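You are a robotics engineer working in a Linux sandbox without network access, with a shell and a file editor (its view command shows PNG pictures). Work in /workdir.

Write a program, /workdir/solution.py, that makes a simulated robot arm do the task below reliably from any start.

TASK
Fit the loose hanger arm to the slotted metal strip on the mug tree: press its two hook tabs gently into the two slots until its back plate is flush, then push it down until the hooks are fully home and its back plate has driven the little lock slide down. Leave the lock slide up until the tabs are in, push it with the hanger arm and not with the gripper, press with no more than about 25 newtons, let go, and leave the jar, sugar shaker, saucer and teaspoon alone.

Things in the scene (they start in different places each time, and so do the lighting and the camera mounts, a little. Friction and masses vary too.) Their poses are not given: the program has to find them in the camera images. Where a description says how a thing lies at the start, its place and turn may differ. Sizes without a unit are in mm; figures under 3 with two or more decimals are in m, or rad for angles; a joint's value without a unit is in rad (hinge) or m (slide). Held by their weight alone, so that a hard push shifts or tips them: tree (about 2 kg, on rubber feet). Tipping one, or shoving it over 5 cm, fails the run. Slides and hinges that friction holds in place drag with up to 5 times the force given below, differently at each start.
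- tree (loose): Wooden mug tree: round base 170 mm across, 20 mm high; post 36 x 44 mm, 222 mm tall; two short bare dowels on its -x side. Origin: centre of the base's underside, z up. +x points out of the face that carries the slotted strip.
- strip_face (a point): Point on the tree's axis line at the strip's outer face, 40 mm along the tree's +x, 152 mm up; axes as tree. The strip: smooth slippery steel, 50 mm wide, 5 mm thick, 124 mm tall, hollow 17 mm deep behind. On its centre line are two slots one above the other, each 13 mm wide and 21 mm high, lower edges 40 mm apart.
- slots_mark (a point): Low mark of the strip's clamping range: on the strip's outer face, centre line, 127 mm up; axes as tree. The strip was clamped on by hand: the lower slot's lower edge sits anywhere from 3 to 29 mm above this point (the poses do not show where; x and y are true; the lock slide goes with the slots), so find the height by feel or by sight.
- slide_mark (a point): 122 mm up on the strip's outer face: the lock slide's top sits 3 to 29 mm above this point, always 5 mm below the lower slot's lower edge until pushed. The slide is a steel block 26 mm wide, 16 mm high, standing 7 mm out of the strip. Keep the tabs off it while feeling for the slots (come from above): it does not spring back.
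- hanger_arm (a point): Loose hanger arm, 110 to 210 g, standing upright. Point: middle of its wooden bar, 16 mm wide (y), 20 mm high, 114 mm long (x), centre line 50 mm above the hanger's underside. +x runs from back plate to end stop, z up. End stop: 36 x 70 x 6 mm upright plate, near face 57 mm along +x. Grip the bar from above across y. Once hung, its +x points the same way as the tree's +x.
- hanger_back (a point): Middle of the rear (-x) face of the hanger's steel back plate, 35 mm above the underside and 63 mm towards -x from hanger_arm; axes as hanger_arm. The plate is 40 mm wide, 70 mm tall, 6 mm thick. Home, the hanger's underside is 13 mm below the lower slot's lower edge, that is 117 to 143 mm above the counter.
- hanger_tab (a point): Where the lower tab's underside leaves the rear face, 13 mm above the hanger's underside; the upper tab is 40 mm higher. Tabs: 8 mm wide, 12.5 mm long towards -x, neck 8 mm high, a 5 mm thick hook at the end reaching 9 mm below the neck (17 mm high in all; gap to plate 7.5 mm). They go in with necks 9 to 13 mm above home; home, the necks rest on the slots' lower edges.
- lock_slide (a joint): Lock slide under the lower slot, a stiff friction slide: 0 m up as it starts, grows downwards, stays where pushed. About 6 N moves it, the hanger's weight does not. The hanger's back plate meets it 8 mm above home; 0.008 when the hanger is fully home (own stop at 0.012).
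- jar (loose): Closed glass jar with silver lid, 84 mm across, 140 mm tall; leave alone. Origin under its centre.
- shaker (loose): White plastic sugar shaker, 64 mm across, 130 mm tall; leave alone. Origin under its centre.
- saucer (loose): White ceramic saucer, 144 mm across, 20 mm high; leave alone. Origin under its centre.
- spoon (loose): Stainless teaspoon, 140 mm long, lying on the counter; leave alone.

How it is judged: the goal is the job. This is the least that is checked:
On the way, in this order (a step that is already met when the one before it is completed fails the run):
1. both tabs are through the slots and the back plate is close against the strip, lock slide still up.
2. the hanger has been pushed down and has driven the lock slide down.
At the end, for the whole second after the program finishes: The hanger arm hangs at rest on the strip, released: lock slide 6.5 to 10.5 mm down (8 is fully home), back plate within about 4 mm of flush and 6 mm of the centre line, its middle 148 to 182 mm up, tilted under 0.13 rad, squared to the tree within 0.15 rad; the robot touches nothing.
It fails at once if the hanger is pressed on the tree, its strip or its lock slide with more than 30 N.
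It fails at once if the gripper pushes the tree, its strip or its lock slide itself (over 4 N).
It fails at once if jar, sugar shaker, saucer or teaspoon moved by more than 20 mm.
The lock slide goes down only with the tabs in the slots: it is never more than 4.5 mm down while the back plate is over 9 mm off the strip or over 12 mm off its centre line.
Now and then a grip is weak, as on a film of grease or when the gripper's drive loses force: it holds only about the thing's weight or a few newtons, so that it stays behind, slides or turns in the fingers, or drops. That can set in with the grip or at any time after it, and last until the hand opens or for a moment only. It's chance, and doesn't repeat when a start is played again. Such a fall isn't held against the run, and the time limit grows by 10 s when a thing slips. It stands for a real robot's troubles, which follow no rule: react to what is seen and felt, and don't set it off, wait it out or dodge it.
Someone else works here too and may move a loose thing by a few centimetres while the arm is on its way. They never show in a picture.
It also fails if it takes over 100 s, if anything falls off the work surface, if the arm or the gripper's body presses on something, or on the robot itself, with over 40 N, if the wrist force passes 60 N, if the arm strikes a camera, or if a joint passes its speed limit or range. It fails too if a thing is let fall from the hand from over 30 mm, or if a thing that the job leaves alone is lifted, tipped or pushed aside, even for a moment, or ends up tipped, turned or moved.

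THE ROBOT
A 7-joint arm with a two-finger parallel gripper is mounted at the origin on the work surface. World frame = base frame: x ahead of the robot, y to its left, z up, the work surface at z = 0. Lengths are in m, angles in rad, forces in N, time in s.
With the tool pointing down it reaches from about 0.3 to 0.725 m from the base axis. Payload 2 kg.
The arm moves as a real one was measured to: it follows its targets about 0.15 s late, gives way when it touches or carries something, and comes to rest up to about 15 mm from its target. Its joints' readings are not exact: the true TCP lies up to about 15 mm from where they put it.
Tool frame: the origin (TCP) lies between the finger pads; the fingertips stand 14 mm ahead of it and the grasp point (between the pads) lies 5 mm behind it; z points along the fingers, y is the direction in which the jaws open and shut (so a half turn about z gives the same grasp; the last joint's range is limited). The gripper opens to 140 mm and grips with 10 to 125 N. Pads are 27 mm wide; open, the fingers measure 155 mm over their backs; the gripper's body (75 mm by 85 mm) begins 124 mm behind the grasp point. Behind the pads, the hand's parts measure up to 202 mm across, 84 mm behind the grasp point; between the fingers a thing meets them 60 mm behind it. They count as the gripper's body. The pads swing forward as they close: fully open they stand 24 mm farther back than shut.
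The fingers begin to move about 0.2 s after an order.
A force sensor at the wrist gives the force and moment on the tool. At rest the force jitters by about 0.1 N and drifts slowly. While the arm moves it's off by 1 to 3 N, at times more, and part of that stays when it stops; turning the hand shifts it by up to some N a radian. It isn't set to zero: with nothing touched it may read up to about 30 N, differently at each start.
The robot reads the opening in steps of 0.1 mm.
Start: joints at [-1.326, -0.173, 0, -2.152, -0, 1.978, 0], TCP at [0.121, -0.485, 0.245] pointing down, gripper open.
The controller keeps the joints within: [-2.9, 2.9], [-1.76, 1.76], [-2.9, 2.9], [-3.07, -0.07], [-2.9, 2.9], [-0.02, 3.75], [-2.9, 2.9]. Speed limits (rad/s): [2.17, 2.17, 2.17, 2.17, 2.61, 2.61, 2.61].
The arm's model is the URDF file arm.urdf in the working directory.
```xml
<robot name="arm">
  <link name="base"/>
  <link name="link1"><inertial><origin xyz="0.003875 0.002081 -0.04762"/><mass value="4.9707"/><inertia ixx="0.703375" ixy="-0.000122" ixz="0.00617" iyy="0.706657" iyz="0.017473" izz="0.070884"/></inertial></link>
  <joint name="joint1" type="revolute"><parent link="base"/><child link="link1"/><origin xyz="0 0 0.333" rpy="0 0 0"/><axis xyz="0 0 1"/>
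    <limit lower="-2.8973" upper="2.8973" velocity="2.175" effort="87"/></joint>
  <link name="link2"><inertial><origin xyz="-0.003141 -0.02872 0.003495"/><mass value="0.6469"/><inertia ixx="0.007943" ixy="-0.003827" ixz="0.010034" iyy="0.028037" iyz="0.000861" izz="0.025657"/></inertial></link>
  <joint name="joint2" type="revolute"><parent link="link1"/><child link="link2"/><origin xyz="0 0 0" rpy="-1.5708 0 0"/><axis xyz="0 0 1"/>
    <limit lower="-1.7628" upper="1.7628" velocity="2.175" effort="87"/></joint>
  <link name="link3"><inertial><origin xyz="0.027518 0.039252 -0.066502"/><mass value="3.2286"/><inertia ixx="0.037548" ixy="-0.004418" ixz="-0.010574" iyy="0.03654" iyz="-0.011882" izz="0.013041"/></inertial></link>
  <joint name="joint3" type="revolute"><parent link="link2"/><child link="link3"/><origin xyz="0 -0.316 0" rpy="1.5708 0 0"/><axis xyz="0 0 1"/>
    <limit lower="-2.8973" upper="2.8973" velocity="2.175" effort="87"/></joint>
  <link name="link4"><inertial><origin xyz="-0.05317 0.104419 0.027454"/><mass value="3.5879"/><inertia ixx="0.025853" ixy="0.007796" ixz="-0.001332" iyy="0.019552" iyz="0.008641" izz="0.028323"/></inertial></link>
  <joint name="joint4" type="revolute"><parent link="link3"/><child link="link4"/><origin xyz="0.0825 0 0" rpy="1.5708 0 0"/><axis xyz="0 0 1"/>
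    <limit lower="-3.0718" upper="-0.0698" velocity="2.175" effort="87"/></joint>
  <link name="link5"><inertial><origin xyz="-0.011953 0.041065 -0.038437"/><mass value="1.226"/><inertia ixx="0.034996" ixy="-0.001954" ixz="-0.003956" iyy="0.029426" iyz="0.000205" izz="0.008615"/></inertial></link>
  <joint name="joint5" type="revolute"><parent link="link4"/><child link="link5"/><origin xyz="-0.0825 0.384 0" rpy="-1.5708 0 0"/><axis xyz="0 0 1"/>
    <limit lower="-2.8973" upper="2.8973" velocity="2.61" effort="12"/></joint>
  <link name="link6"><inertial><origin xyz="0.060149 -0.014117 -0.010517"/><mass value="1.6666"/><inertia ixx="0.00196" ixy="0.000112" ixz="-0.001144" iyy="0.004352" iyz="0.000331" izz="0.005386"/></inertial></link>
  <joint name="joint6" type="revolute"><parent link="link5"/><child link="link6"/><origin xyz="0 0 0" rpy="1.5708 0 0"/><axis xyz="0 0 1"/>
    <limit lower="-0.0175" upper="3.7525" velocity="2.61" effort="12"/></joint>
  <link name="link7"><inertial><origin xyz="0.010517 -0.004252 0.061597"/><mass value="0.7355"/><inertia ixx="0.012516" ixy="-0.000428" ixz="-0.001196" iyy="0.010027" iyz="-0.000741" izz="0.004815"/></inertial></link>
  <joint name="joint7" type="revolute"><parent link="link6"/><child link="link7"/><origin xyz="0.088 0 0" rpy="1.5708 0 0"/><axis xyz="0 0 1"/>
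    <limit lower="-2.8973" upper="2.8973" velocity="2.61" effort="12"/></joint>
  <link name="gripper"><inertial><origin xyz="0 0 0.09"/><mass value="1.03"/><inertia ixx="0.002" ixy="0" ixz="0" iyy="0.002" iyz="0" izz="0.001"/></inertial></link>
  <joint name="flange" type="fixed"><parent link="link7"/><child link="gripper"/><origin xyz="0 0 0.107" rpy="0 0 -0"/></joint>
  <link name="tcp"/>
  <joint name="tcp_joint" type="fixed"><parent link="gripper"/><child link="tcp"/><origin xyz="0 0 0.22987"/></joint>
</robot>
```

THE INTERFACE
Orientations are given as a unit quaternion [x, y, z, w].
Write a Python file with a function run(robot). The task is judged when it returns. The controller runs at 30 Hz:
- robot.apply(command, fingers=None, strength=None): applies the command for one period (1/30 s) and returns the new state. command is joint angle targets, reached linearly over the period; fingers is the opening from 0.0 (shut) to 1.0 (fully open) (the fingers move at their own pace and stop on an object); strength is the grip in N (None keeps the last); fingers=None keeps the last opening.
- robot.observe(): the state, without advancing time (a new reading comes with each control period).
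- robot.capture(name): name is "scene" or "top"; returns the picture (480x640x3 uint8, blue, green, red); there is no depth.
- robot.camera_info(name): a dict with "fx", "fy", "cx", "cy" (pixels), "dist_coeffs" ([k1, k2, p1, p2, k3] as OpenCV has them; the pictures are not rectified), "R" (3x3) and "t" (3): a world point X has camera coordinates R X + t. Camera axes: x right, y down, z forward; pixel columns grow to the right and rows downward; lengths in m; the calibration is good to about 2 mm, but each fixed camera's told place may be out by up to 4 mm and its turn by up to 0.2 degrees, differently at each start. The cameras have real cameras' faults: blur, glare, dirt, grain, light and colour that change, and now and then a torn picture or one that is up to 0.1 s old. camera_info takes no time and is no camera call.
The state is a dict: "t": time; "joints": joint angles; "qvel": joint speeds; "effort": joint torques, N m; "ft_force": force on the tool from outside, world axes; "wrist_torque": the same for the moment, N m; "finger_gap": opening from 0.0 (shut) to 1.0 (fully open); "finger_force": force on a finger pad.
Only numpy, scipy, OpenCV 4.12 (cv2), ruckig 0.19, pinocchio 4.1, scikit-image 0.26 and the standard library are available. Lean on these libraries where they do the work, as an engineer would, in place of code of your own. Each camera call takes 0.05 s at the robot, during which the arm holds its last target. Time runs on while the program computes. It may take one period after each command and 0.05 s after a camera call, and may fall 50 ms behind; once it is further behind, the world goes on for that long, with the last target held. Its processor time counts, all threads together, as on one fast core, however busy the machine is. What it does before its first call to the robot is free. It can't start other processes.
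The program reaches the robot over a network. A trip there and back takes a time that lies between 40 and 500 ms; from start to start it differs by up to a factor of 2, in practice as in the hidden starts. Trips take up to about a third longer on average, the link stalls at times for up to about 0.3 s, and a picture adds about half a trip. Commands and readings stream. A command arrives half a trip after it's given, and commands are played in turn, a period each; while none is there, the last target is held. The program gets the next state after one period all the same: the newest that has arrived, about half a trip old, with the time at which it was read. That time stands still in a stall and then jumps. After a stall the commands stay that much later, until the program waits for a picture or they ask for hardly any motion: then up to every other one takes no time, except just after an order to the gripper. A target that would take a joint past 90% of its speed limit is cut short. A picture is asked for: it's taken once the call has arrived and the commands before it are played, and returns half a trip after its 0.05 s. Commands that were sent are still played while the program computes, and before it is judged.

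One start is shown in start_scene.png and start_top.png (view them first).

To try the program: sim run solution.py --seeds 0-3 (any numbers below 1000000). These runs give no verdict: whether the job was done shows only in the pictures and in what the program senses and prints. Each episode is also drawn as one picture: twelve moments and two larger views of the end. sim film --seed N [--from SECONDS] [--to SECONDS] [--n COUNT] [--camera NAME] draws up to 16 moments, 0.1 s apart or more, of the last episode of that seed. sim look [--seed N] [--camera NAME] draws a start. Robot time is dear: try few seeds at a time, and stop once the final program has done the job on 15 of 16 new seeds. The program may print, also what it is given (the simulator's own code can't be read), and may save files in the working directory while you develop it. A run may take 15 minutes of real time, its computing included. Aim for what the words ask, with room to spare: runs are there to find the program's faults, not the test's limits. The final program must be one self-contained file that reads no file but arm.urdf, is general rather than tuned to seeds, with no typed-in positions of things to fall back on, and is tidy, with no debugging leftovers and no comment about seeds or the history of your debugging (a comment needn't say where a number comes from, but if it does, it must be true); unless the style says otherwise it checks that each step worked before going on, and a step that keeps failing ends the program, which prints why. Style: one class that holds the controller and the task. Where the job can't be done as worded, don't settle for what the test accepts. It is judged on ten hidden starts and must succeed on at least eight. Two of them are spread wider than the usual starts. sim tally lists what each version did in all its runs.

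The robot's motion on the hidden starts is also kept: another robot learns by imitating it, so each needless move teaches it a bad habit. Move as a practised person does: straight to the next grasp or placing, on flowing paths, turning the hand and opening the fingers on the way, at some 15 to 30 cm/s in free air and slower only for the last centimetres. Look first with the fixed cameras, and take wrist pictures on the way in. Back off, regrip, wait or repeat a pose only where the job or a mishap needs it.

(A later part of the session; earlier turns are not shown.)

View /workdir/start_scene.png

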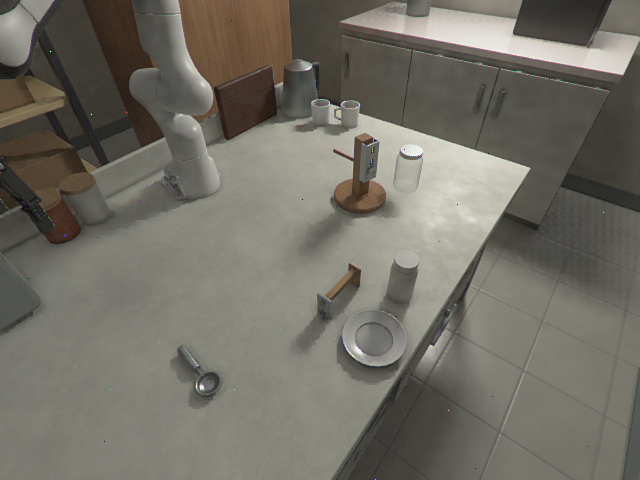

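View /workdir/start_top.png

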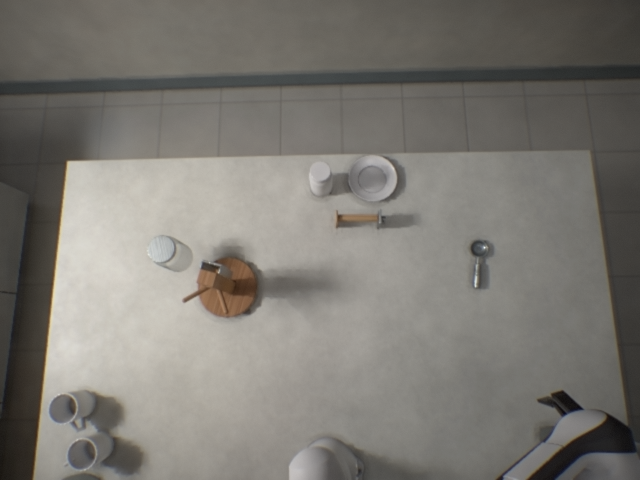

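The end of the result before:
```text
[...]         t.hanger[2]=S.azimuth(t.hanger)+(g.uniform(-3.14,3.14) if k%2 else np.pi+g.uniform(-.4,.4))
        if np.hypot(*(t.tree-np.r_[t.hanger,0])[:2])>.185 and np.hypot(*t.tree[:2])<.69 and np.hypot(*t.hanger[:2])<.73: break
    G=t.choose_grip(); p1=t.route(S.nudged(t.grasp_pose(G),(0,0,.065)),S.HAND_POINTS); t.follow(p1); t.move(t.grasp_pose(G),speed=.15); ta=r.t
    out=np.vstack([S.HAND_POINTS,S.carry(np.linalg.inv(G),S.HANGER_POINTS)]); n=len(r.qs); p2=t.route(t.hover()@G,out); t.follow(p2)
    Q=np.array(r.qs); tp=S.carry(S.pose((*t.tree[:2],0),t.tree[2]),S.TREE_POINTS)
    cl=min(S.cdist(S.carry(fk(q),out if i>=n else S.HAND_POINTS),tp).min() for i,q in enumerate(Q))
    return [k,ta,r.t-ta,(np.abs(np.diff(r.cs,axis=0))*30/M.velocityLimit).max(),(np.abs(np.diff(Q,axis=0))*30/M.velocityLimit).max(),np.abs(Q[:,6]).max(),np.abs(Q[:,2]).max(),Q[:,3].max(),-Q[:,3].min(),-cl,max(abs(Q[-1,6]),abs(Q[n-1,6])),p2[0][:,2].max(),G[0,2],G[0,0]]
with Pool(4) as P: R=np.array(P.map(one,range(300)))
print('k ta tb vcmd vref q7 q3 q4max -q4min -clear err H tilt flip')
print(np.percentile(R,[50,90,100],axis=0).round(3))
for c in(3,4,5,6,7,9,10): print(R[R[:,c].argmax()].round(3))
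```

```bash
cd /workdir && cat > dev/plan2.py <<'E'
import sys; sys.path.insert(0,'/workdir/dev')
from fake import *
from multiprocessing import Pool
def one(k):
    g=np.random.default_rng(k); r=Fake(0); t=r.task=S.HangerFitter(r); t.update_trim=lambda f:0
    while 1:
        t.tree=np.array([g.uniform(.36,.65),g.uniform(-.32,.32),g.uniform(-.6,.6),g.uniform(.13,.156)]); t.hanger=np.array([g.uniform(.38,.7),g.uniform(-.33,.33),0])
        t.hanger[2]=S.azimuth(t.hanger)+(g.uniform(-3.14,3.14) if k%2 else np.pi+g.uniform(-.4,.4))
        if np.hypot(*(t.tree-np.r_[t.hanger,0])[:2])>.185 and np.hypot(*t.tree[:2])<.69 and np.hypot(*t.hanger[:2])<.73: break
    G=t.choose_grip(); p1=t.route(t.grasp_pose(G,.065),S.HAND_POINTS); t.follow(p1); t.move(t.grasp_pose(G),speed=.15)
    e1=S.difference(fk(np.r_[t.q[:6],np.clip(t.q[6],-2.81,2.81)]),S.standing(t.hanger)@G); q1=t.q[6]
    out=np.vstack([S.HAND_POINTS,S.carry(np.linalg.inv(G),S.HANGER_POINTS)]); n=len(r.qs); p2=t.route(t.hover()@G,out); t.follow(p2)
    v=np.abs(np.diff(r.cs,axis=0))*30/M.velocityLimit; i,j=np.unravel_index(v.argmax(),v.shape)
    return [k,q1,t.q[6],np.linalg.norm(e1[:3])*1e3,np.linalg.norm(e1[3:]),v.max(),i,j,n,len(v),(v.max(1)>.9).sum(),G[0,2],G[0,0],S.wrap(t.hanger[2]-S.azimuth(t.hanger)),S.stretch(t.hover()@G)]
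with Pool(4) as P: R=np.array(P.map(one,range(300)))
np.set_printoptions(precision=2)
print('k q7grasp q7hover errmm errrad vmax i j n len count tilt flip relyaw stretch')
print(R[np.argsort(-abs(R[:,2]))[:4]]); print(R[np.argsort(-R[:,4])[:5]]); print(R[np.argsort(-R[:,5])[:6]]); print(R[np.argsort(-R[:,-1])[:2]])
E
OMP_NUM_THREADS=1 python3 dev/plan2.py
```

```text
k q7grasp q7hover errmm errrad vmax i j n len count tilt flip relyaw stretch
[[ 66.    -0.18   2.71   0.     0.     0.71 133.     6.   110.   203.     0.     0.    -1.    -2.96   0.55]
 [ 18.    -0.11  -2.7    0.     0.     0.84  94.     3.   139.   227.     0.     0.    -1.    -3.03   0.56]
 [154.    -0.02  -2.7    0.     0.     1.15  73.     3.   118.   223.     2.     0.    -1.    -3.12   0.6 ]
 [162.     0.19   2.68   0.     0.     0.67 142.     6.   121.   217.     0.     0.    -1.     2.93   0.49]]
[[ 76.     2.89   0.27   0.     0.4    1.16 138.     6.   113.   238.     1.     0.25   0.97  -3.09   0.65]
 [276.    -2.88  -0.21   0.     0.39   1.48 170.     6.   144.   252.     1.     0.22   0.97   3.1    0.65]
 [260.     2.85  -0.05   0.     0.39   0.9  140.     6.   117.   237.     0.     0.17   0.98  -3.14   0.65]
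 [120.     2.87  -0.14   0.     0.38   1.43 153.     6.   130.   228.     1.     0.25   0.97  -3.11   0.65]
 [ 72.     2.85  -0.17   0.     0.35   1.44 147.     6.   125.   217.     4.     0.25   0.97  -3.08   0.66]]
[[ 45.    -0.19  -0.26   0.     0.     2.62 183.     3.   145.   199.     2.     0.     1.     0.18   0.61]
 [ 74.     2.79   0.13   0.     0.02   2.07  94.     3.   140.   237.     6.     0.12   0.99  -2.76   0.68]
 [240.    -0.3   -2.61   0.     0.     1.7  234.     3.   148.   254.     6.     0.07  -1.    -2.79   0.66]
 [202.     0.11   2.45   0.     0.     1.69 196.     3.   132.   218.     2.     0.05  -1.     3.02   0.66]
 [159.     0.51  -0.14   0.     0.     1.56 169.     3.    95.   189.     6.     0.22   0.97  -0.27   0.65]
 [102.     2.79  -0.19   0.     0.05   1.5  184.     3.   129.   231.     1.     0.     1.    -2.83   0.49]]
[[ 74.     2.79   0.13   0.     0.02   2.07  94.     3.   140.   237.     6.     0.12   0.99  -2.76   0.68]
 [ 64.     2.78   0.47   0.     0.     1.13  79.     3.   124.   214.     2.     0.05   1.    -2.75   0.67]]
```

```bash
cd /workdir && cat > dev/f4.py <<'E'
import sys; sys.path.insert(0,'/workdir/dev')
from fake import *
for seed in range(26):
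    r=Fake(seed); t=r.task=S.HangerFitter(r); t.survey(); G=t.choose_grip()
    e=S.difference(t.grasp_pose(G),S.standing(t.hanger)@G)[5]
    print(seed,t.tree.round(2),t.hanger.round(2),'rel %.2f turn %.2f tilt %.2f flip %d'%(S.wrap(t.hanger[2]-S.azimuth(t.hanger)),e,G[0,2],G[0,0]<0))
E
OMP_NUM_THREADS=1 python3 dev/f4.py
```

```text
0 [ 0.5   0.07 -0.45  0.16] [ 0.53 -0.2   1.46] rel 1.81 turn 0.00 tilt 0.00 flip 0
1 [ 0.55 -0.15  0.42  0.13] [0.56 0.09 0.53] rel 0.37 turn 0.00 tilt 0.00 flip 0
2 [ 0.52  0.1  -0.36  0.15] [ 0.64 -0.12  1.85] rel 2.04 turn -0.00 tilt 0.00 flip 0
3 [ 0.53 -0.12  0.08  0.13] [0.43 0.13 2.5 ] rel 2.21 turn 0.00 tilt 0.00 flip 0
4 [ 0.46  0.25 -0.39  0.15] [ 0.59 -0.08  0.38] rel 0.52 turn -0.00 tilt 0.00 flip 0
5 [ 0.55 -0.21 -0.19  0.16] [0.44 0.25 3.47] rel 2.96 turn -0.18 tilt 0.00 flip 0
6 [ 0.49  0.13 -0.1   0.13] [ 0.53 -0.18  2.21] rel 2.53 turn -0.00 tilt 0.00 flip 0
7 [ 0.44 -0.22 -0.25  0.14] [0.58 0.09 5.71] rel -0.73 turn 0.00 tilt 0.00 flip 0
8 [0.49 0.23 0.26 0.14] [ 0.54 -0.28  5.13] rel -0.66 turn 0.00 tilt 0.00 flip 0
9 [ 0.4  -0.22  0.26  0.14] [0.62 0.03 5.73] rel -0.60 turn 0.00 tilt 0.00 flip 0
10 [ 0.45  0.07 -0.32  0.16] [ 0.51 -0.17  0.64] rel 0.95 turn -0.00 tilt 0.00 flip 0
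11 [ 0.57  0.12 -0.42  0.15] [ 0.51 -0.2   3.2 ] rel -2.71 turn 0.00 tilt 0.00 flip 0
12 [ 0.59 -0.28 -0.3   0.16] [0.58 0.22 4.11] rel -2.54 turn -0.00 tilt 0.20 flip 0
13 [ 0.48 -0.23 -0.22  0.16] [ 0.58  0.2  -0.09] rel -0.42 turn -0.00 tilt 0.00 flip 0
14 [ 0.6  -0.2   0.32  0.15] [0.63 0.26 1.99] rel 1.60 turn -0.00 tilt 0.10 flip 0
15 [ 0.45  0.1  -0.4   0.16] [ 0.49 -0.24  3.97] rel -1.85 turn 0.00 tilt 0.00 flip 0
16 [ 0.57 -0.14 -0.13  0.15] [0.68 0.21 0.52] rel 0.22 turn -0.00 tilt 0.00 flip 0
17 [ 0.62  0.13 -0.09  0.13] [ 0.52 -0.13  5.65] rel -0.39 turn -0.00 tilt 0.15 flip 0
18 [ 0.61 -0.2  -0.37  0.14] [0.53 0.25 5.86] rel -0.87 turn -0.00 tilt 0.17 flip 0
19 [ 0.48 -0.1  -0.38  0.15] [0.45 0.11 1.95] rel 1.70 turn 0.00 tilt 0.00 flip 0
20 [ 0.54 -0.16  0.02  0.14] [0.51 0.1  1.14] rel 0.93 turn -0.00 tilt 0.00 flip 0
21 [ 0.48  0.08 -0.37  0.15] [ 0.61 -0.14 -0.03] rel 0.20 turn 0.00 tilt 0.00 flip 0
22 [ 0.52 -0.19  0.13  0.15] [0.43 0.1  4.86] rel -1.66 turn -0.00 tilt 0.00 flip 0
23 [ 0.5   0.09 -0.35  0.14] [ 0.66 -0.11  2.06] rel 2.23 turn -0.00 tilt 0.00 flip 0
24 [ 0.57 -0.2  -0.    0.15] [0.5  0.01 3.16] rel 3.14 turn -0.35 tilt 0.05 flip 0
25 [ 0.55  0.07 -0.09  0.14] [ 0.53 -0.24  5.01] rel -0.86 turn 0.00 tilt 0.00 flip 0
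```

```bash
cd /workdir && cat > dev/f5.py <<'E'
import sys; sys.path.insert(0,'/workdir/dev')
from fake import *
from multiprocessing import Pool
def one(seed):
    r=Fake(seed); t=r.task=S.HangerFitter(r); t.update_trim=lambda f:0; t.survey(); G=t.grip=t.choose_grip()
    t.follow(t.route(t.grasp_pose(G,.065),S.HAND_POINTS)); t.move(t.grasp_pose(G),speed=.15); n=len(r.qs)
    t.follow(t.route(t.hover()@G,t.outline())); t.move(t.entry((-.0125,0,-.011))@G)
    v=S.make_view(r.info['top'],r.capture('top')); m=np.zeros((960,1280),np.uint8)
    hand=np.vstack([S.lattice((-14,14),(-y,y),[z])*1e-3 for y,z in((38,14),(43,-20),(47,-52),(68,-65),(66,-90))])
    H=S.carry(np.linalg.inv(G),S.HANGER_POINTS)
    for i,q in enumerate(r.qs):
        P=S.carry(fk(q),hand if i<n else H); P=P[P[:,2]<.145]
        if len(P)>2: P[:,2]=.135; cv2.fillConvexPoly(m,cv2.convexHull((S.project(v,P)*2).astype(np.int32)),1)
    im=cv2.resize(v['image'],None,fx=2,fy=2); im=(255*np.clip(im/np.percentile(im,97),0,1)**1.6).astype(np.uint8)
    cv2.drawContours(im,cv2.findContours(m,0,1)[0],-1,(0,0,255),1)
    c=(S.project(v,np.r_[(t.hanger[:2]+t.tree[:2]+.11*np.array([np.cos(t.tree[2]),np.sin(t.tree[2])]))/2,.13])*2).astype(int)
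    im=cv2.copyMakeBorder(im,300,300,300,300,0)[c[1]+300-160:c[1]+300+160,c[0]+300-250:c[0]+300+250].copy(); cv2.putText(im,str(seed),(5,20),0,.7,(255,0,0),2); return im
with Pool(4) as P: ims=P.map(one,range(24))
sheet(ims[:12],3); sheet(ims[12:],3,'/workdir/pics/p.png')
E
OMP_NUM_THREADS=1 python3 dev/f5.py
```

View /workdir/pics/z.png

View /workdir/pics/p.png

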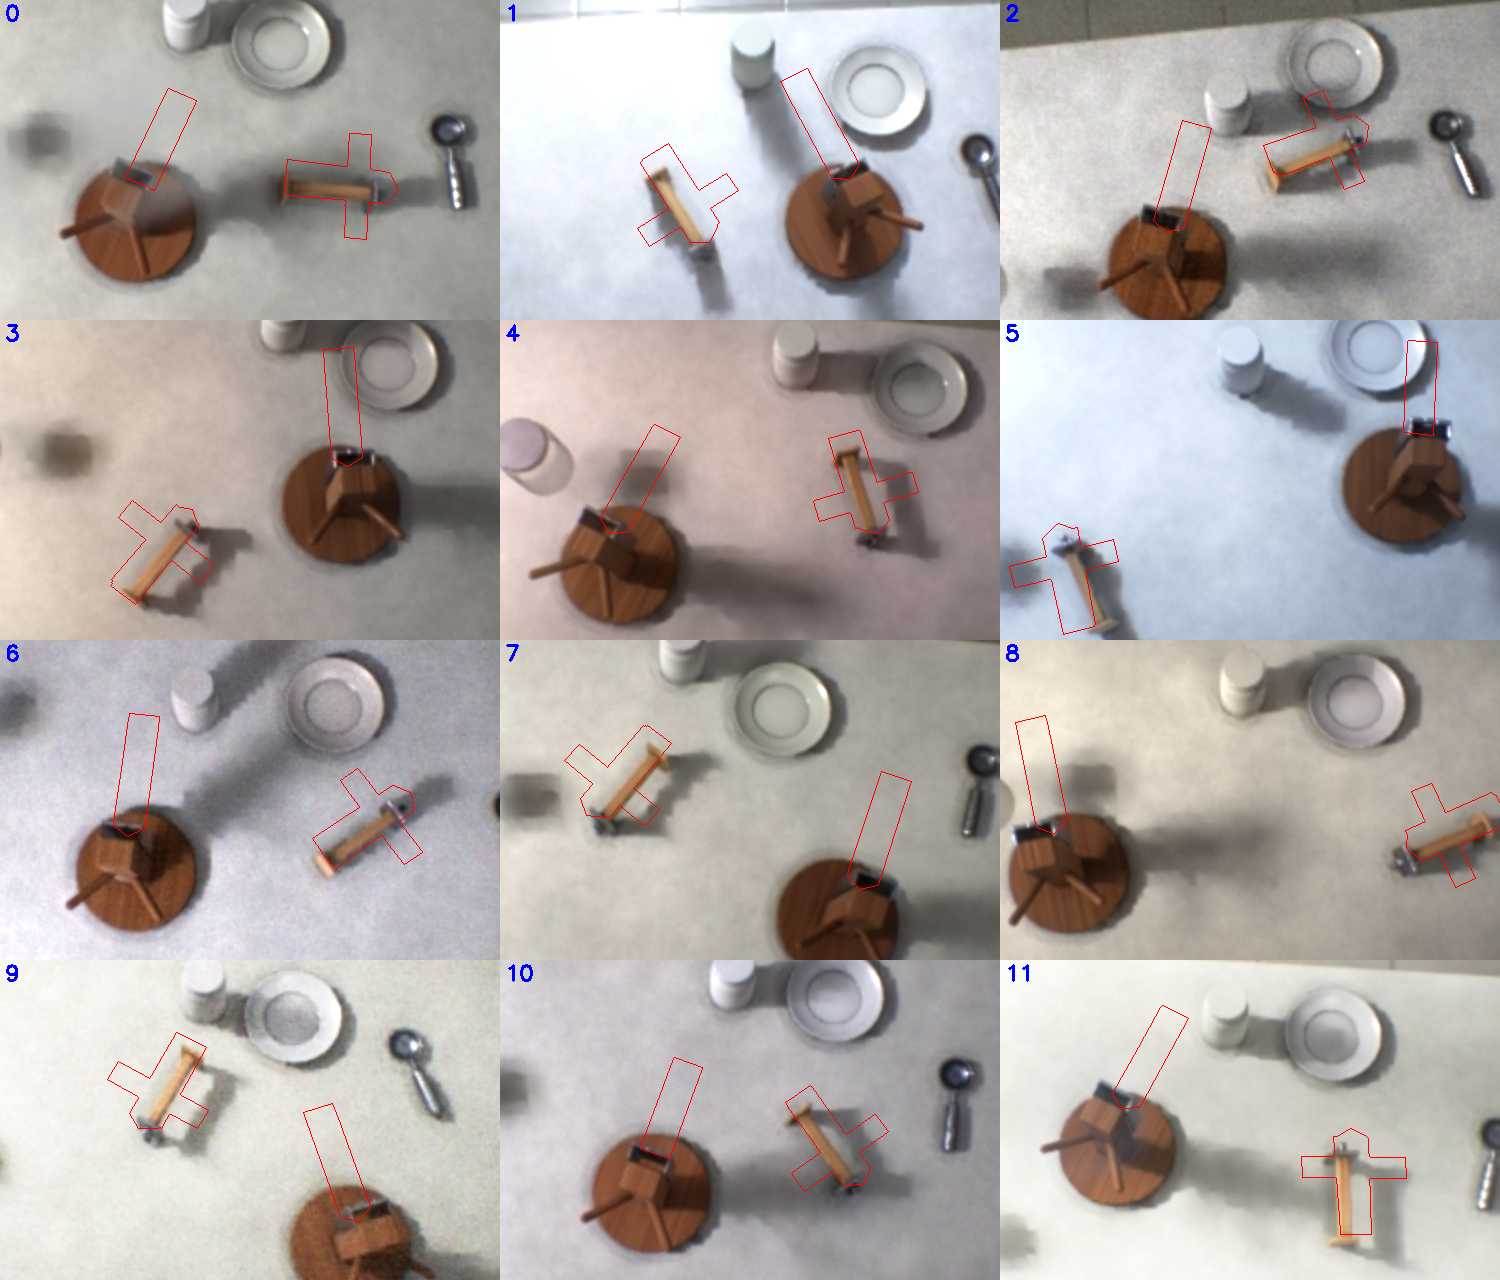

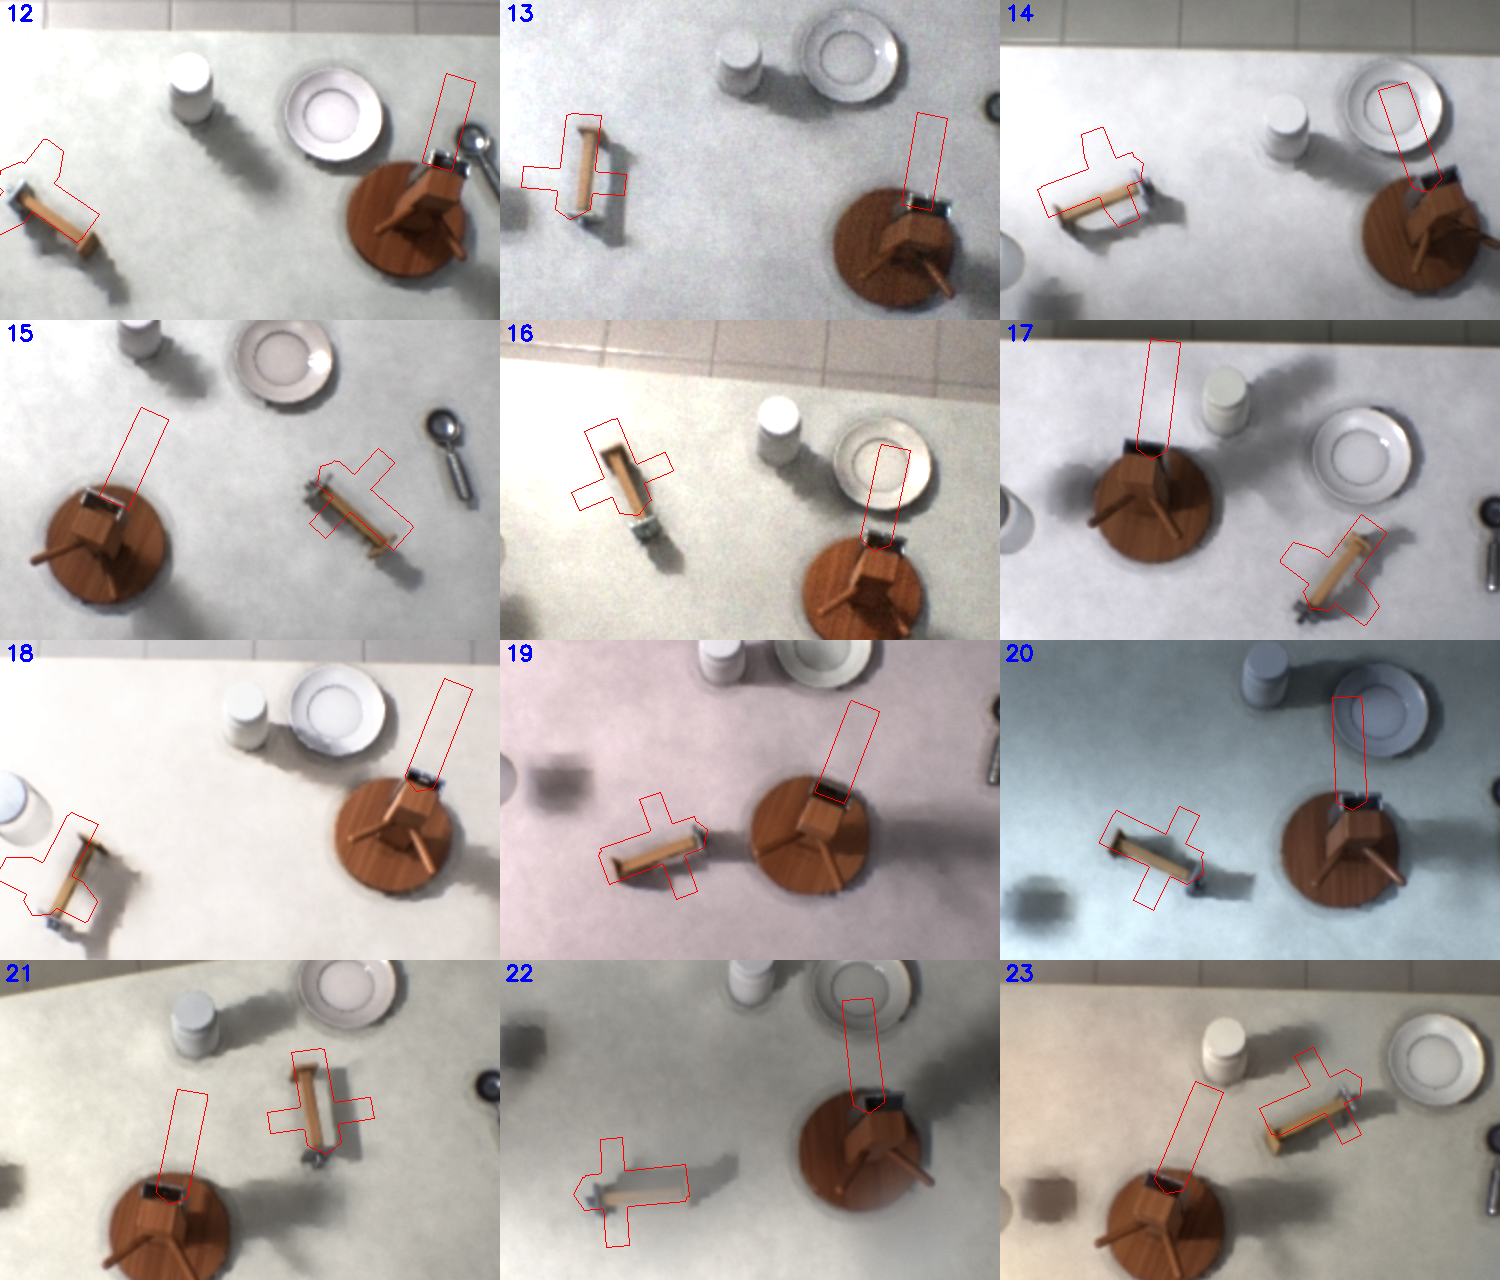

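```bash
cd /workdir && PYTHONPATH=dev python3 - <<'E'
from ed import Ed
e=Ed()
e.rep("OPENING = 0.45\n","OPENING = 0.38\n")
e.rep('''        paths = []
        for height in CRUISE_HEIGHT''','''        detours = [(0, 0.5)] + [(a, share) for a in (-0.2, -0.12, -0.05, 0.05, 0.12, 0.2) for share in (0.5, 0.8)]
        paths = []
        for height in CRUISE_HEIGHT''')
e.rep("            for aside, share in [(0, 0.5)] + [(a, s) for a in (-0.2, -0.12, -0.05, 0.05, 0.12, 0.2) for s in (0.5, 0.8)]:","            for aside, share in detours:")
e.save()
E
sed -n '1,66p;555,$p' solution.py
```

```text
"""Fit the hanger arm to the slotted strip of the mug tree.

Things are found by drawing their shapes and comparing the drawing with the pictures. The oblique "scene"
camera defines the working frame: it sees the fingers, the hanger and the strip in one picture, so its own
error and that of the joint readings drop out. What one camera can't tell, the place along its line of
sight, is found by feel: the tabs are laid on the strip above the slots and slid down until they drop in.
"""
from collections import deque

import cv2
import numpy as np
import pinocchio as pin
import ruckig
from scipy.interpolate import BSpline
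from scipy.spatial.distance import cdist
from scipy.spatial.transform import Rotation

MM = 1e-3
DT = 1 / 30
AXES = np.eye(3)
UP = np.eye(6)[2]

# The arm: a joint spring plus a Cartesian spring at the flange, and dry friction (fitted to logged torques).
JOINT_SPRING = np.diag([40., 30, 50, 25, 35, 25, 10])
JOINT_DAMPER = np.diag([4., 6, 5, 5, 3, 2, 1])
FLANGE_SPRING = np.diag([750.] * 3 + [15.] * 3)
FLANGE_DAMPER = np.diag([37.] * 3 + [2.] * 3)
FRICTION = np.array([[1.1, 0.1, 0.75, 1.3, 0.9, 0.85, 0.36], [-1.1, -3.0, -0.7, -0.3, -0.85, -0.8, -0.36]])
STROKE = 0.140
PAD_CORNERS = np.array([[-0.0135, 0, 0.014], [0.0135, 0, 0.014]])
WRIST_RANGE = 2.79
MAX_STRETCH = 0.71

# The hanger, in its own frame at the middle of the bar.
BAR_HEIGHT = 0.050
BAR_WIDTH = 0.016
BAR_LENGTH = 0.114
BACK = 0.063
TAB_LENGTH = 0.0125
TAB_POINT = np.array([-BACK - TAB_LENGTH, 0, -0.0175])
GRIP_POINT = np.array([-0.024, 0, -0.006])
HANGER_WEIGHT = 1.6

# The fit. Heights are those of the bar.
STRIP_OUT = 0.040
SLOT_RANGE = (0.130, 0.156)
HOME_ABOVE_SLOT = 0.037
ENTRY_ABOVE_HOME = 0.011
LOCK_BELOW_ENTRY = 0.007
SLIDE_TRAVEL = 0.008
TOUCH_LATE = 0.0017  # measured: on average the strip is felt this much later than the pictures predict
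HOVER_GAP = 0.035
CRUISE_HEIGHT = 0.215

OPENING = 0.38
REGRIP_OPENING = 0.18
GRIP_FORCE = 110.
PRESS_FORCE = 4.
PUSH_LIMIT = 24.5
BUMP_FORCE = 12.
TRIES = 3

# Searches for the slots: the height to touch at, and the levels and half width of the sweeps.
SEARCHES = ((0.008, MM * np.array([0, -3, 3, -6]), 0.006), (0.013, MM * np.arange(9, -13, -3), 0.009))

FINE = 4
def scan_slot_height(view, tree):
    """The tree with the strip at the height in its clamping range that explains the picture best."""
    trees = [np.r_[tree[:3], height] for height in np.linspace(SLOT_RANGE[0] - MM, SLOT_RANGE[1] + MM, 11)]
    roi = window(view, [(STRIP, strip_pose(t)) for t in trees], 4)
    return min(trees, key=lambda t: misfit(view, tree_bodies(view, t), roi))


def fit_standing(view, hanger, scene):
    return fit(view, lambda p: scene([(HANGER, standing(p))]), hanger, [0.01, 0.01, 0.3], [MM, MM, 0.02],
               [2, 1, 1, 0, 0], window(view, [(HANGER, standing(hanger))], 9))[0]


# ---------------------------------------------------------------- the controller and the task

class HangerFitter:
    def __init__(self, robot):
        cv2.setNumThreads(1)
        self.model = pin.buildModelFromUrdf("arm.urdf")
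        self.data = self.model.createData()
        self.tcp, self.flange = self.model.getFrameId("tcp"), self.model.getFrameId("gripper")
        self.robot = robot
        self.state = robot.observe()
        self.stale = False
        self.forces = deque([self.state["ft_force"]] * 2, 2)
        self.zero = self.state["ft_force"]

        self.q = np.array(self.state["joints"])
        self.target = self.rest = self.forward(self.q)
        self.sent = deque([(self.target, self.q)] * 30, 30)
        self.lags = [7]
        self.speed = np.zeros(7)
        self.sliding = np.zeros(7)
        self.friction = FRICTION.copy()
        self.trim = np.zeros(6)
        self.weight = 0.

        self.tree = None             # (x, y, yaw, slot height)
        self.hanger = None           # (x, y, yaw) where it stands or last stood
        self.bias = np.zeros(3)      # seen minus read position of the tool, in axes that turn with the arm
        self.grip = None             # the tool as seen, in the hanger's frame
        self.held = None             # the tool as read, in the hanger's frame
        self.felt_shift = np.zeros(3)  # felt minus seen place of the slots, in the strip's axes
        self.doubt = None            # its covariance before anything is felt

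    # ------------------------------------------------------------ kinematics and sensing

    def forward(self, q):
        pin.framesForwardKinematics(self.model, self.data, q)
        return self.data.oMf[self.tcp].homogeneous.copy()

    def jacobian(self, q, frame):
        return pin.computeFrameJacobian(self.model, self.data, q, frame, pin.LOCAL_WORLD_ALIGNED).copy()

    def inverse(self, T, q, rounds=3):
        """The joint angles near q that put the tool at T, with the elbow bent and the third joint left as it is."""
        T = within_reach(T)
        for _ in range(rounds):
            J = self.jacobian(q, self.tcp) * [1, 1, 0, 1, 1, 1, 1]
            q = q + J.T @ np.linalg.solve(J @ J.T + 1e-4 * np.eye(6), difference(T, self.forward(q)))
            q[3] = min(q[3], -0.65)
        return q

    def wrist_angle(self, T):
        """The angle of the last joint with the tool at T."""
        ahead = azimuth(T[:3, 3])
        return self.inverse(T, np.array([ahead, 0.3, 0, -2, 0, 2.3, ahead - tool_coordinates(T)[3]]), 10)[6]

    def tool(self):
        """The tool's pose according to the joint readings."""
        return self.forward(np.array(self.state["joints"]))

    def here(self):
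        return tool_coordinates(self.target, self.q[0] - self.q[6])

    def bias_at(self, T):
        return pose(yaw=azimuth(T[:3, 3]))[:3, :3] @ self.bias

    def note_bias(self, read, seen):
        self.bias = (seen - read)[:3, 3] @ pose(yaw=azimuth(read[:3, 3]))[:3, :3]

    def gap(self):
        return self.state["finger_gap"] * STROKE

    def force(self):
        return np.mean(self.forces, 0) - self.zero

    def tare(self):
        self.zero = np.mean(self.forces, 0)

    def holding(self):
        return 0.007 < self.gap() < 0.019

    def firm(self):
        return self.holding() and self.state["finger_force"] > 0.7 * GRIP_FORCE

    def look(self, name="scene"):
        image = self.robot.capture(name)
        self.state = self.robot.observe()
        self.forces.extend([self.state["ft_force"]] * 2)
        self.sent.extend([self.sent[-1]] * 15)
        return make_view(self.robot.camera_info(name), image)

    # ------------------------------------------------------------ control

    def step(self, target, free=(), lean=(0, 0, 0), fingers=None):
        """One control period towards a tool pose.

        The command is offset by the spring stretch that damping, inertia, friction and the force `lean` take
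        up, and an integrator trims what is left, except along the unit vectors `free`, where things may touch.
        """
        change = self.inverse(nudged(target, self.trim[:3], self.trim[3:]), self.q) - self.q
        self.q = self.q + change / max(1, np.abs(change / self.model.velocityLimit).max() / (0.7 * DT))
        q = np.r_[self.q[:6], np.clip(self.q[6], -WRIST_RANGE - 0.02, WRIST_RANGE + 0.02)]
        speed = (q - self.sent[-1][1]) / DT
        self.sliding = np.clip(self.sliding + np.clip(speed / 0.012, -0.7, 0.7), -1, 1)
        J = self.jacobian(q, self.flange)
        torque = ((JOINT_DAMPER + J.T @ FLANGE_DAMPER @ J) @ speed
                  + pin.crba(self.model, self.data, q) @ np.clip((speed - self.speed) / DT, -3, 3)
                  + (self.friction[0] * (1 + self.sliding) + self.friction[1] * (1 - self.sliding)) / 2
                  + self.jacobian(q, self.tcp)[:3].T @ (self.weight * AXES[2] + lean))
        command = q + np.linalg.solve(JOINT_SPRING + J.T @ FLANGE_SPRING @ J, torque)
        command = np.clip(command, self.model.lowerPositionLimit + 0.05, self.model.upperPositionLimit - 0.05)
        self.speed, self.target = speed, target
        self.sent.append((target, q))
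        before, self.state = self.state, self.robot.apply(command, fingers, GRIP_FORCE)
        self.stale = self.state["t"] <= before["t"]
        if not self.stale:
            self.forces.append(self.state["ft_force"])
            self.update_trim(free)
            if not len(free):
                self.learn_arm(before)

    def update_trim(self, free):
        lag = int(np.percentile(self.lags, 30))
        then = self.sent[-lag][0]
        error = difference(then, self.tool())
        for axis in free:
            error[:3] -= axis * (axis @ error[:3])
        pace = np.linalg.norm(difference(self.sent[-lag - 1][0], then) * [1, 1, 1, 0.2, 0.2, 0.2]) / DT
        slack = np.array([0.2 * MM] * 3 + [0.002] * 3)
        self.trim += 1.5 * DT * (error - np.clip(error, -slack, slack)) / (1 + (pace / 0.03) ** 2)
        self.trim = np.clip(self.trim * (1 - DT * min(5 * pace, 1)), -30 * slack, 30 * slack)

    def learn_arm(self, before):
        """Learn each joint's friction and the link's delay (in periods) from free motion."""
        q, speed = np.array(self.state["joints"]), np.array(self.state["qvel"])
        acceleration = (speed - before["qvel"]) / (self.state["t"] - before["t"])
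        drag = (self.state["effort"] - pin.rnea(self.model, self.data, q, speed, acceleration)
                - self.weight * self.jacobian(q, self.tcp)[2])
        if np.abs(acceleration).max() < 1.5:
            moving = np.array([speed > 0.02, speed < -0.02])
            self.friction += moving * np.clip(drag - self.friction, -0.4, 0.4) * 0.08
        if np.linalg.norm(speed) > 0.3:
            self.lags.append(len(self.sent) - np.argmin([np.linalg.norm(q - sent) for _, sent in self.sent]))
            self.lags[-1] = min(self.lags[-1], len(self.sent) - 1)

    def hold(self, seconds, until=None, **orders):
        for _ in range(round(seconds / DT)):
            self.step(self.target, **orders)
            if until and until():
                return True
        return False

    def follow(self, path, speed=0.3, end_speed=0., stop=None, **orders):
        """Follow a path of tool coordinates. If stop() comes true, brake and return False."""
        distances = timing(path[1][-1], speed, end_speed)
        for i, (s, x) in enumerate(zip(distances, along(path, distances))):
            self.step(tool_pose(x), **orders)
            if stop and stop():
                stride = s - distances[max(i - 1, 0)]
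                for x in along(path, s + np.cumsum(np.arange(stride, 0, -2 * DT ** 2)[1:])):
                    self.step(tool_pose(x), **orders)
                return False
        return True

    def move(self, *poses, radius=0.03, **options):
        """Move through nearby tool poses."""
        here = self.here()
        corners = [here] + [tool_coordinates(T, here[3]) for T in poses]
        return self.follow(flowing_path(corners, [radius] * (len(poses) - 1)), **options)

    def route(self, T, outline):
        """The shortest flowing path to T that is within reach, above the loose things and clear of the tree."""
        here, goal = self.here(), tool_coordinates(T)
        tree = carry(pose((*self.tree[:2], 0), self.tree[2]), TREE_POINTS)
        across = np.array([goal[1] - here[1], here[0] - goal[0], 0, 0, 0, 0])
        across /= max(np.linalg.norm(across), 0.1)
        detours = [(0, 0.5)] + [(a, share) for a in (-0.2, -0.12, -0.05, 0.05, 0.12, 0.2) for share in (0.5, 0.8)]
        paths = []
        for height in CRUISE_HEIGHT + np.arange(5) * 0.03:
            start, end = (x + UP * max(height - x[2], 0) for x in (here, goal))
            for aside, share in detours:
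                middle = start + (end - start) * share + across * aside
                corners = [(x, radius) for x, radius, needed in ((start, 0.06, start[2] > here[2] + 0.04),
                                                                 (middle, np.inf, True),
                                                                 (end, 0.05, end[2] > goal[2] + 0.04)) if needed]
                paths.append(flowing_path([here, *(x for x, _ in corners), goal], [r for _, r in corners]))
        best, least = None, np.inf
        for path in sorted(paths, key=lambda path: path[1][-1]):
            cost = path[1][-1]
            if cost > least:
                break
            poses = [tool_pose(x) for x in along(path, np.arange(0, cost, 0.02))]
            clearance = [cdist(carry(P, outline), tree).min() for P in poses]
            cost += 10 * sum(max(0.04 - c, 0) + max(0.3 - np.hypot(*P[:2, 3]), 0) + 10 * max(stretch(P) - 0.695, 0)
                             for c, P in zip(clearance, poses))
            if cost < least:
                best, least = path, cost
        return best

    # ------------------------------------------------------------ finding things

    def survey(self):
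        """Find the tree and the standing hanger with both cameras."""
        for _ in range(TRIES):
            views = [self.look("scene"), self.look("top")]
            guess = np.r_[spot_tree(views), 0, np.mean(SLOT_RANGE)]
            found, score = match_upright(views, tree_bodies, guess, np.arange(-12, 12) * np.pi / 12, 6, [(), ()])
            if score < GOOD_MATCH:
                continue
            top_tree = fit_tree(views[1], found[1], 0.01, [2, 2, 1, 1, 0])
            tree = fit_tree(views[0], np.r_[found[0][:2], top_tree[2], guess[3]], 0.015, [2, 2, 1])
            self.tree = fit_tree(views[0], scan_slot_height(views[0], tree), 0.005, [1, 0, 0])
            self.tree[2] += 0.4 * wrap(top_tree[2] - self.tree[2])
            trees = [tree_bodies(views[0], self.tree), tree_bodies(views[1], top_tree)]
            guess = spot_bar(views, trees, BAR_HEIGHT + 0.005)
            turns = np.add.outer([0, np.pi], [-0.1, 0, 0.1]).ravel()
            found, seen = match_upright(views, standing_bodies, guess, turns, 6, trees)
            if seen < GOOD_MATCH:
                continue
            from_top = fit_standing(views[1], found[1], lambda body: far_to_near(views[1], body, trees[1]))
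            from_top[:2] += self.tree[:2] - top_tree[:2]
            hidden = share_in_sight(views[0], standing_bodies(views[0], from_top), trees[0]) < 0.5
            start = from_top if hidden else np.r_[found[0][:2], from_top[2]]
            self.hanger = fit_standing(views[0], start, lambda body: far_to_near(views[0], body, trees[0]))
            self.hanger[2] += 0.5 * wrap(from_top[2] - self.hanger[2])
            # Once handled it may have fallen over; then its bar is lower, and the two views disagree on its place.
            if self.grip is None or np.linalg.norm(self.hanger[:2] - from_top[:2]) < 0.011:
                return
        raise RuntimeError("the cameras don't show the tree and the hanger standing on the counter")

    def check_tree(self, view, cover):
        """Follow the tree if it has been moved."""
        (tree,), score = match_upright([view], tree_bodies, self.tree, [0], 24, [cover])
< truncated lines 311-390 >
...)[:3, :3]
        sight *= (0.006 if slipped else 0.003) / sight[2]
        self.doubt = np.outer(sight, sight) + AXES * (1.2 * MM) ** 2
        return True

    def check_hung(self):
        """Whether the picture is explained much better with the hanger on the strip than without it."""
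        view, read = self.look(), self.tool()
        hand = hand_bodies(view, nudged(read, self.bias_at(read)), finger_shape(self.gap()))
        trees = tree_bodies(view, self.tree)

        def hanging(p):
            """The hanger at (aside, height, yaw) from home, leaning out from its plate's lower edge by a pitch."""
            edge = pose((0, p[0], p[1] + HOME_ABOVE_SLOT - BAR_HEIGHT), p[2], p[3])
            return [(HANGER, strip_pose(self.tree) @ edge @ pose((BACK, 0, BAR_HEIGHT)))]

        start = np.array([0, 0, 0, 0.045])
        roi = window(view, hanging(start), 9)
        p, _ = fit(view, lambda p: trees + hanging(p) + ignored(hand), start, [0.001, 0.003, 0.02, 0.01],
                   [MM, MM, 0.02, 0.02], [2, 1, 1, 0], roi)
        return misfit(view, trees + hanging(p) + hand, roi) < misfit(view, trees + hand, roi) - 0.3

    # ------------------------------------------------------------ picking up and carrying

    def entry(self, offset):
        """The hanger's pose with its tabs' tips at (gap, aside, up) from the middle of the slots' mouths."""
        nominal = np.array([BACK + TAB_LENGTH, 0, HOME_ABOVE_SLOT + ENTRY_ABOVE_HOME])
        return strip_pose(self.tree) @ pose(nominal + self.felt_shift + offset)

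    def hover(self):
        return self.entry((HOVER_GAP, 0, max(CRUISE_HEIGHT - self.entry((0, 0, 0))[2, 3], 0.012)))

    def choose_grip(self):
        """Grip near the back plate, leaning back as far as the reach to the tree needs, the way round that works."""
        above = nudged(standing(self.hanger), (0, 0, CRUISE_HEIGHT - BAR_HEIGHT))
        grip = min((pose(GRIP_POINT, 0, -tilt, np.pi) for tilt in np.linspace(0, 0.35, 15)),
                   key=lambda grip: max(stretch(self.hover() @ grip), stretch(above @ grip) - 0.02, 0.66))
        turned = grip @ pose(yaw=np.pi)
        if (abs(self.wrist_angle(standing(self.hanger) @ grip)) > WRIST_RANGE
                and abs(self.wrist_angle(self.hover() @ turned)) < WRIST_RANGE - 0.08):
            return turned
        return grip

    def grasp_pose(self, grip, above=0.):
        """The tool's pose, as read, for a grip. A turn beyond the wrist's range is left to the closing pads."""
        T = standing(self.hanger) @ grip
        T = nudged(T, above * AXES[2] - self.bias_at(T))
        wrist = self.wrist_angle(T)
        if abs(wrist) > WRIST_RANGE and abs(wrist - self.q[6]) > 5:
            wrist -= np.sign(wrist) * 2 * np.pi
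        return nudged(T, 0, AXES[2] * (wrist - np.clip(wrist, -WRIST_RANGE, WRIST_RANGE)))

    def open(self, opening=OPENING):
        self.weight = 0.
        self.hold(1.2, lambda: self.gap() > max(0.7 * opening * STROKE, BAR_WIDTH + 0.006), fingers=opening, free=AXES)

    def close(self):
        """Close the fingers. Returns whether they hold the bar."""
        self.hold(1., lambda: self.state["finger_force"] > 20 or self.gap() < 0.004, fingers=0., free=AXES)
        self.hold(0.1, free=AXES)
        return self.holding()

    def pick(self):
        grip = self.choose_grip()
        above = self.grasp_pose(grip, 0.065)
        way = difference(above, self.target)
        if np.linalg.norm(way[:2]) > 0.05 or np.linalg.norm(way[3:]) > 0.7:
            self.follow(self.route(above, HAND_POINTS), fingers=OPENING)
        elif np.linalg.norm(way[:3]) > 0.01:
            self.move(above, speed=0.2)
        self.hold(0.1)
        if not (self.check_before_grasp() or self.check_before_grasp()):
            print("The hanger isn't where it was.")
            self.stand_back()
            self.survey()
            return False
        self.tare()
        if not self.move(self.grasp_pose(grip, 0.06), self.grasp_pose(grip), radius=0.015, speed=0.15,
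                         stop=lambda: self.force()[2] > 7):
            print("The fingers met something on the way down.")
        elif self.close():
            read = self.tool()
            miss = carry(np.linalg.inv(standing(self.hanger)), read[:3, 3] + self.bias_at(read)) - GRIP_POINT
            self.grip = nudged(grip, miss * [1, 0, 1])
            return True
        else:
            print("The fingers didn't get hold of the bar.")
        self.open()
        self.move(self.grasp_pose(grip, 0.065), speed=0.2)
        return False

    def outline(self):
        return np.vstack([HAND_POINTS, carry(np.linalg.inv(self.grip), HANGER_POINTS)])

    def bring(self):
        """Carry the hanger to just in front of the slots and look at it there."""
        grasp, goal = self.target, self.hover() @ self.grip
        path = self.route(nudged(goal, -self.bias_at(goal)), self.outline())
        for attempt in range(TRIES):
            self.weight = HANGER_WEIGHT
            if self.follow(path, stop=lambda: not self.firm() or np.linalg.norm(self.force()) > BUMP_FORCE):
                break
            if self.target[2, 3] > grasp[2, 3] + 0.02 or attempt == TRIES - 1:
                print("The hanger met something." if self.firm() else "The grip has gone weak on the way.")
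                return False
            print("The grip is weak; gripping again.")
            self.move(grasp, speed=0.1, free=AXES)
            self.open(OPENING if attempt else REGRIP_OPENING)
            if not self.close():
                return False
        self.hold(0.1)
        if not self.check_in_hand():
            print("The hanger has slipped in the fingers.")
            return False
        return True

    def put_back(self):
        """Stand the hanger where it was picked up, if it is still in the hand, and open the hand."""
        if self.holding():
            above = self.grasp_pose(self.grip, 0.035)
            if self.target[2, 3] > above[2, 3] + 0.005:
                self.follow(self.route(above, self.outline()), end_speed=0.04, stop=lambda: not self.holding())
        if self.holding():
            self.move(self.grasp_pose(self.grip, -0.002), speed=0.05,
                      stop=lambda: self.force()[2] > 5 or not self.holding())
        self.open()
        if self.target[2, 3] < BAR_HEIGHT + 0.05:
            self.move(nudged(self.target, (0, 0, BAR_HEIGHT + 0.065 - self.target[2, 3])), speed=0.2)

    def stand_back(self):
        """Take the arm out of the cameras' way."""
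        self.follow(self.route(self.rest, HAND_POINTS), fingers=OPENING)
        self.hold(0.1)

    # ------------------------------------------------------------ fitting

    def offset(self):
        """The tabs' measured (gap, aside, up)."""
        return carry(relative(self.entry((0, 0, 0)), self.tool() @ np.linalg.inv(self.held)), TAB_POINT) - TAB_POINT

    def felt(self):
        """The force on the hanger, in the strip's axes."""
        return self.force() @ strip_pose(self.tree)[:3, :3]

    def yielding(self):
        """The velocity along the strip that gives way to what is felt."""
        felt = self.felt()[1:]
        return 0.003 * (felt - np.clip(felt, -0.7, 0.7))

    def press(self, aim, velocity, lean=PRESS_FORCE, free=1):
        """One period of pressing gently on the strip while moving along it. `aim` is updated in place."""
        axes = strip_pose(self.tree)[:3, :3].T
        miss = self.felt()[0] - PRESS_FORCE
        if not self.stale:
            aim += DT * np.r_[np.clip(0.005 * (miss - np.clip(miss, -0.6, 0.6)), -0.02, 0.02), velocity]
        self.step(self.entry(aim) @ self.held, free=axes[:free], lean=-lean * axes[0])

    def touch(self, spot):
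        """Lay the tabs on the strip at (aside, up). Returns the gap at which it was felt, or None."""
        aim = np.r_[0.003 + np.sqrt(self.doubt[0, 0]), spot]
        self.move(self.entry(aim + (0.008, 0, 0)) @ self.held, self.entry(aim) @ self.held, speed=0.08,
                  end_speed=0.017, stop=lambda: self.felt()[0] > PRESS_FORCE)
        while aim[0] > -0.025 and self.firm():
            if self.felt()[0] > 1.6:
                return self.offset()[0]
            self.press(aim, (0, 0), lean=0.)
        return None

    def slide(self, aim, end):
        """Slide the tabs along the strip to `end`. Returns "in", "blocked" from below, or None."""
        while self.firm():
            felt, gap, way = self.felt(), self.offset()[0], end - aim[1:]
            if gap < (-0.0007 if felt[2] > 3 else -0.002):
                return "in"
            if felt[2] > 3 and way[1] < 0:
                return "blocked"
            if np.linalg.norm(way) < 0.1 * MM:
                break
            speed = 0.01 * np.clip(2 * felt[0] / PRESS_FORCE, 0.2, 1)
            self.press(aim, way * min(speed / np.linalg.norm(way), 1 / DT))
        return None

    def feel_for_slots(self, aim, levels, width):
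        """Slide down through the expected place, then from side to side at each level. Returns whether in."""
        middle = 0.
        outcome = self.slide(aim, aim[1:] * -0.0045 / max(aim[2], 0.0045)) if levels[0] == 0 else None
        for i, level in enumerate(levels):
            side = width * (-1) ** i
            if outcome == "blocked":
                middle = self.offset()[2] + LOCK_BELOW_ENTRY - level
            if outcome != "in":
                outcome = self.slide(aim, np.array([side, middle + level]))
            if outcome is None:
                outcome = self.slide(aim, np.array([-side, aim[2]]))
        return outcome == "in"

    def enter(self):
        """Press the tabs through the slots. Returns whether the plate stopped a tab's length in."""
        aim = self.offset()
        gaps = deque([0.], 4)
        for _ in range(round(3 / DT)):
            self.press(aim, self.yielding(), free=3)
            gaps.append(self.offset()[0])
            if gaps[-1] < -TAB_LENGTH - 0.004 or not self.firm():
                return self.pin_and_regrip()
            if gaps[-1] < 0.002 - TAB_LENGTH and np.ptp(gaps) < 0.4 * MM and self.felt()[0] > PRESS_FORCE / 2:
                return True
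        return False

    def pin_and_regrip(self):
        """Grip anew at the strip. Returns whether the fingers hold the bar and the plate is flush.

        Until its hooks are down, a hanger that is let go tips out of the slots. So the fingers open by less
        than the back plate is wide, and move up to it so that their edges pin it to the strip.
        """
        print("Gripping again at the strip.")
        gap = -TAB_LENGTH - BAR_LENGTH / 2 - carry(self.grip, PAD_CORNERS)[:, 0].min()
        orders = dict(free=AXES, lean=-PRESS_FORCE * strip_pose(self.tree)[:3, 0])
        aim = self.offset()
        self.step(self.entry(aim) @ self.held, **orders)
        self.move(self.entry((gap, *aim[1:])) @ self.held, speed=0.1, fingers=REGRIP_OPENING, **orders)
        self.hold(0.2, **orders)
        self.hold(0.2, fingers=0., **orders)
        self.hold(1., self.firm, **orders)
        return self.holding() and self.offset()[0] < gap + 0.005

    def insert(self):
        """Get the tabs through the slots and the plate flush. Returns whether they are."""
        for height, levels, width in SEARCHES:
            self.tare()
            slant = np.array([self.doubt[1, 2] / self.doubt[2, 2], 1])
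            gap = self.touch(height * slant)
            if gap is not None:
                straight_in = gap < -0.6 * TAB_LENGTH
                gap += TAB_LENGTH * straight_in
                shift, _ = condition(np.zeros(3), self.doubt, AXES[0], gap, 1.5 * MM)
                self.felt_shift += (gap, *shift[1:])
                found = straight_in or self.feel_for_slots(self.offset(), levels, width)
                if found and self.enter():
                    return True
            print("The tabs didn't go in.")
            self.move(self.entry((0.004, *self.offset()[1:])) @ self.held, self.entry((0.025, 0, 0.015)) @ self.held,
                      radius=0.005, speed=0.06)
            self.hold(0.1)
            if not (self.firm() and self.check_in_hand()):
                break
        return False

    def push_home(self):
        """Push down until the force rises at the end of the slide's travel.

        Returns "home", "stalled" or "slipped", and how far the hand went down after meeting the slide.
        """
        aim = self.offset()
        start = top = aim[2]
        drag, waited = PUSH_LIMIT, 0
        for _ in range(round(6 / DT)):
            push, height = self.felt()[2], self.offset()[2]
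            if push < 3 and drag == PUSH_LIMIT:
                top = height
            travel = top - height
            if 0.002 < travel < 0.006:
                drag = push
            limit = min(drag + 7, PUSH_LIMIT)
            waited += push > limit - 1.5
            if travel > SLIDE_TRAVEL + 0.003 or start - height > ENTRY_ABOVE_HOME + 0.006 or not self.firm():
                return "slipped", travel
            if travel > SLIDE_TRAVEL - MM and (push > drag + 4 or waited > 0.3 / DT):
                return "home", travel
            if waited > 1 / DT:
                break
            self.press(aim, (self.yielding()[0], -np.clip(0.0018 * (limit - push), -0.02, 0.02)), free=3)
        return "stalled", travel

    def release(self):
        """Take the force off, let go and draw the fingers off the bar."""
        self.trim[:] = 0
        self.move(self.tool(), speed=0.1, free=AXES)
        self.open()
        self.move(nudged(self.target, -0.075 * self.target[:3, 2]), speed=0.2)

    def seat(self):
        """Push the hanger home, let go and look at the result."""
        pushed = 0.
        for _ in range(TRIES):
            outcome, travel = self.push_home()
            pushed += travel
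            if outcome == "home" or (outcome == "stalled" and pushed > SLIDE_TRAVEL / 2):
                break
            print(f"The push {outcome} after {travel / MM:.1f} mm.")
            if not self.pin_and_regrip():
                raise RuntimeError("the hanger was lost at the strip")
        else:
            raise RuntimeError("the hanger won't go home with the force allowed")
        self.release()
        if not (self.check_hung() or self.check_hung()):
            raise RuntimeError("the hanger was pushed home but isn't seen on the strip")
        print(f"The hanger is home: pushed {pushed / MM:.1f} mm to the stop and seen hanging.")

    def run(self):
        self.survey()
        for _ in range(2 * TRIES):
            if not self.pick():
                continue
            if self.bring() and self.insert():
                self.seat()
                return
            self.put_back()
        raise RuntimeError("the hanger couldn't be brought into the slots")


def run(robot):
    try:
        HangerFitter(robot).run()
    except RuntimeError as reason:
        print(f"Giving up: {reason}.")
```

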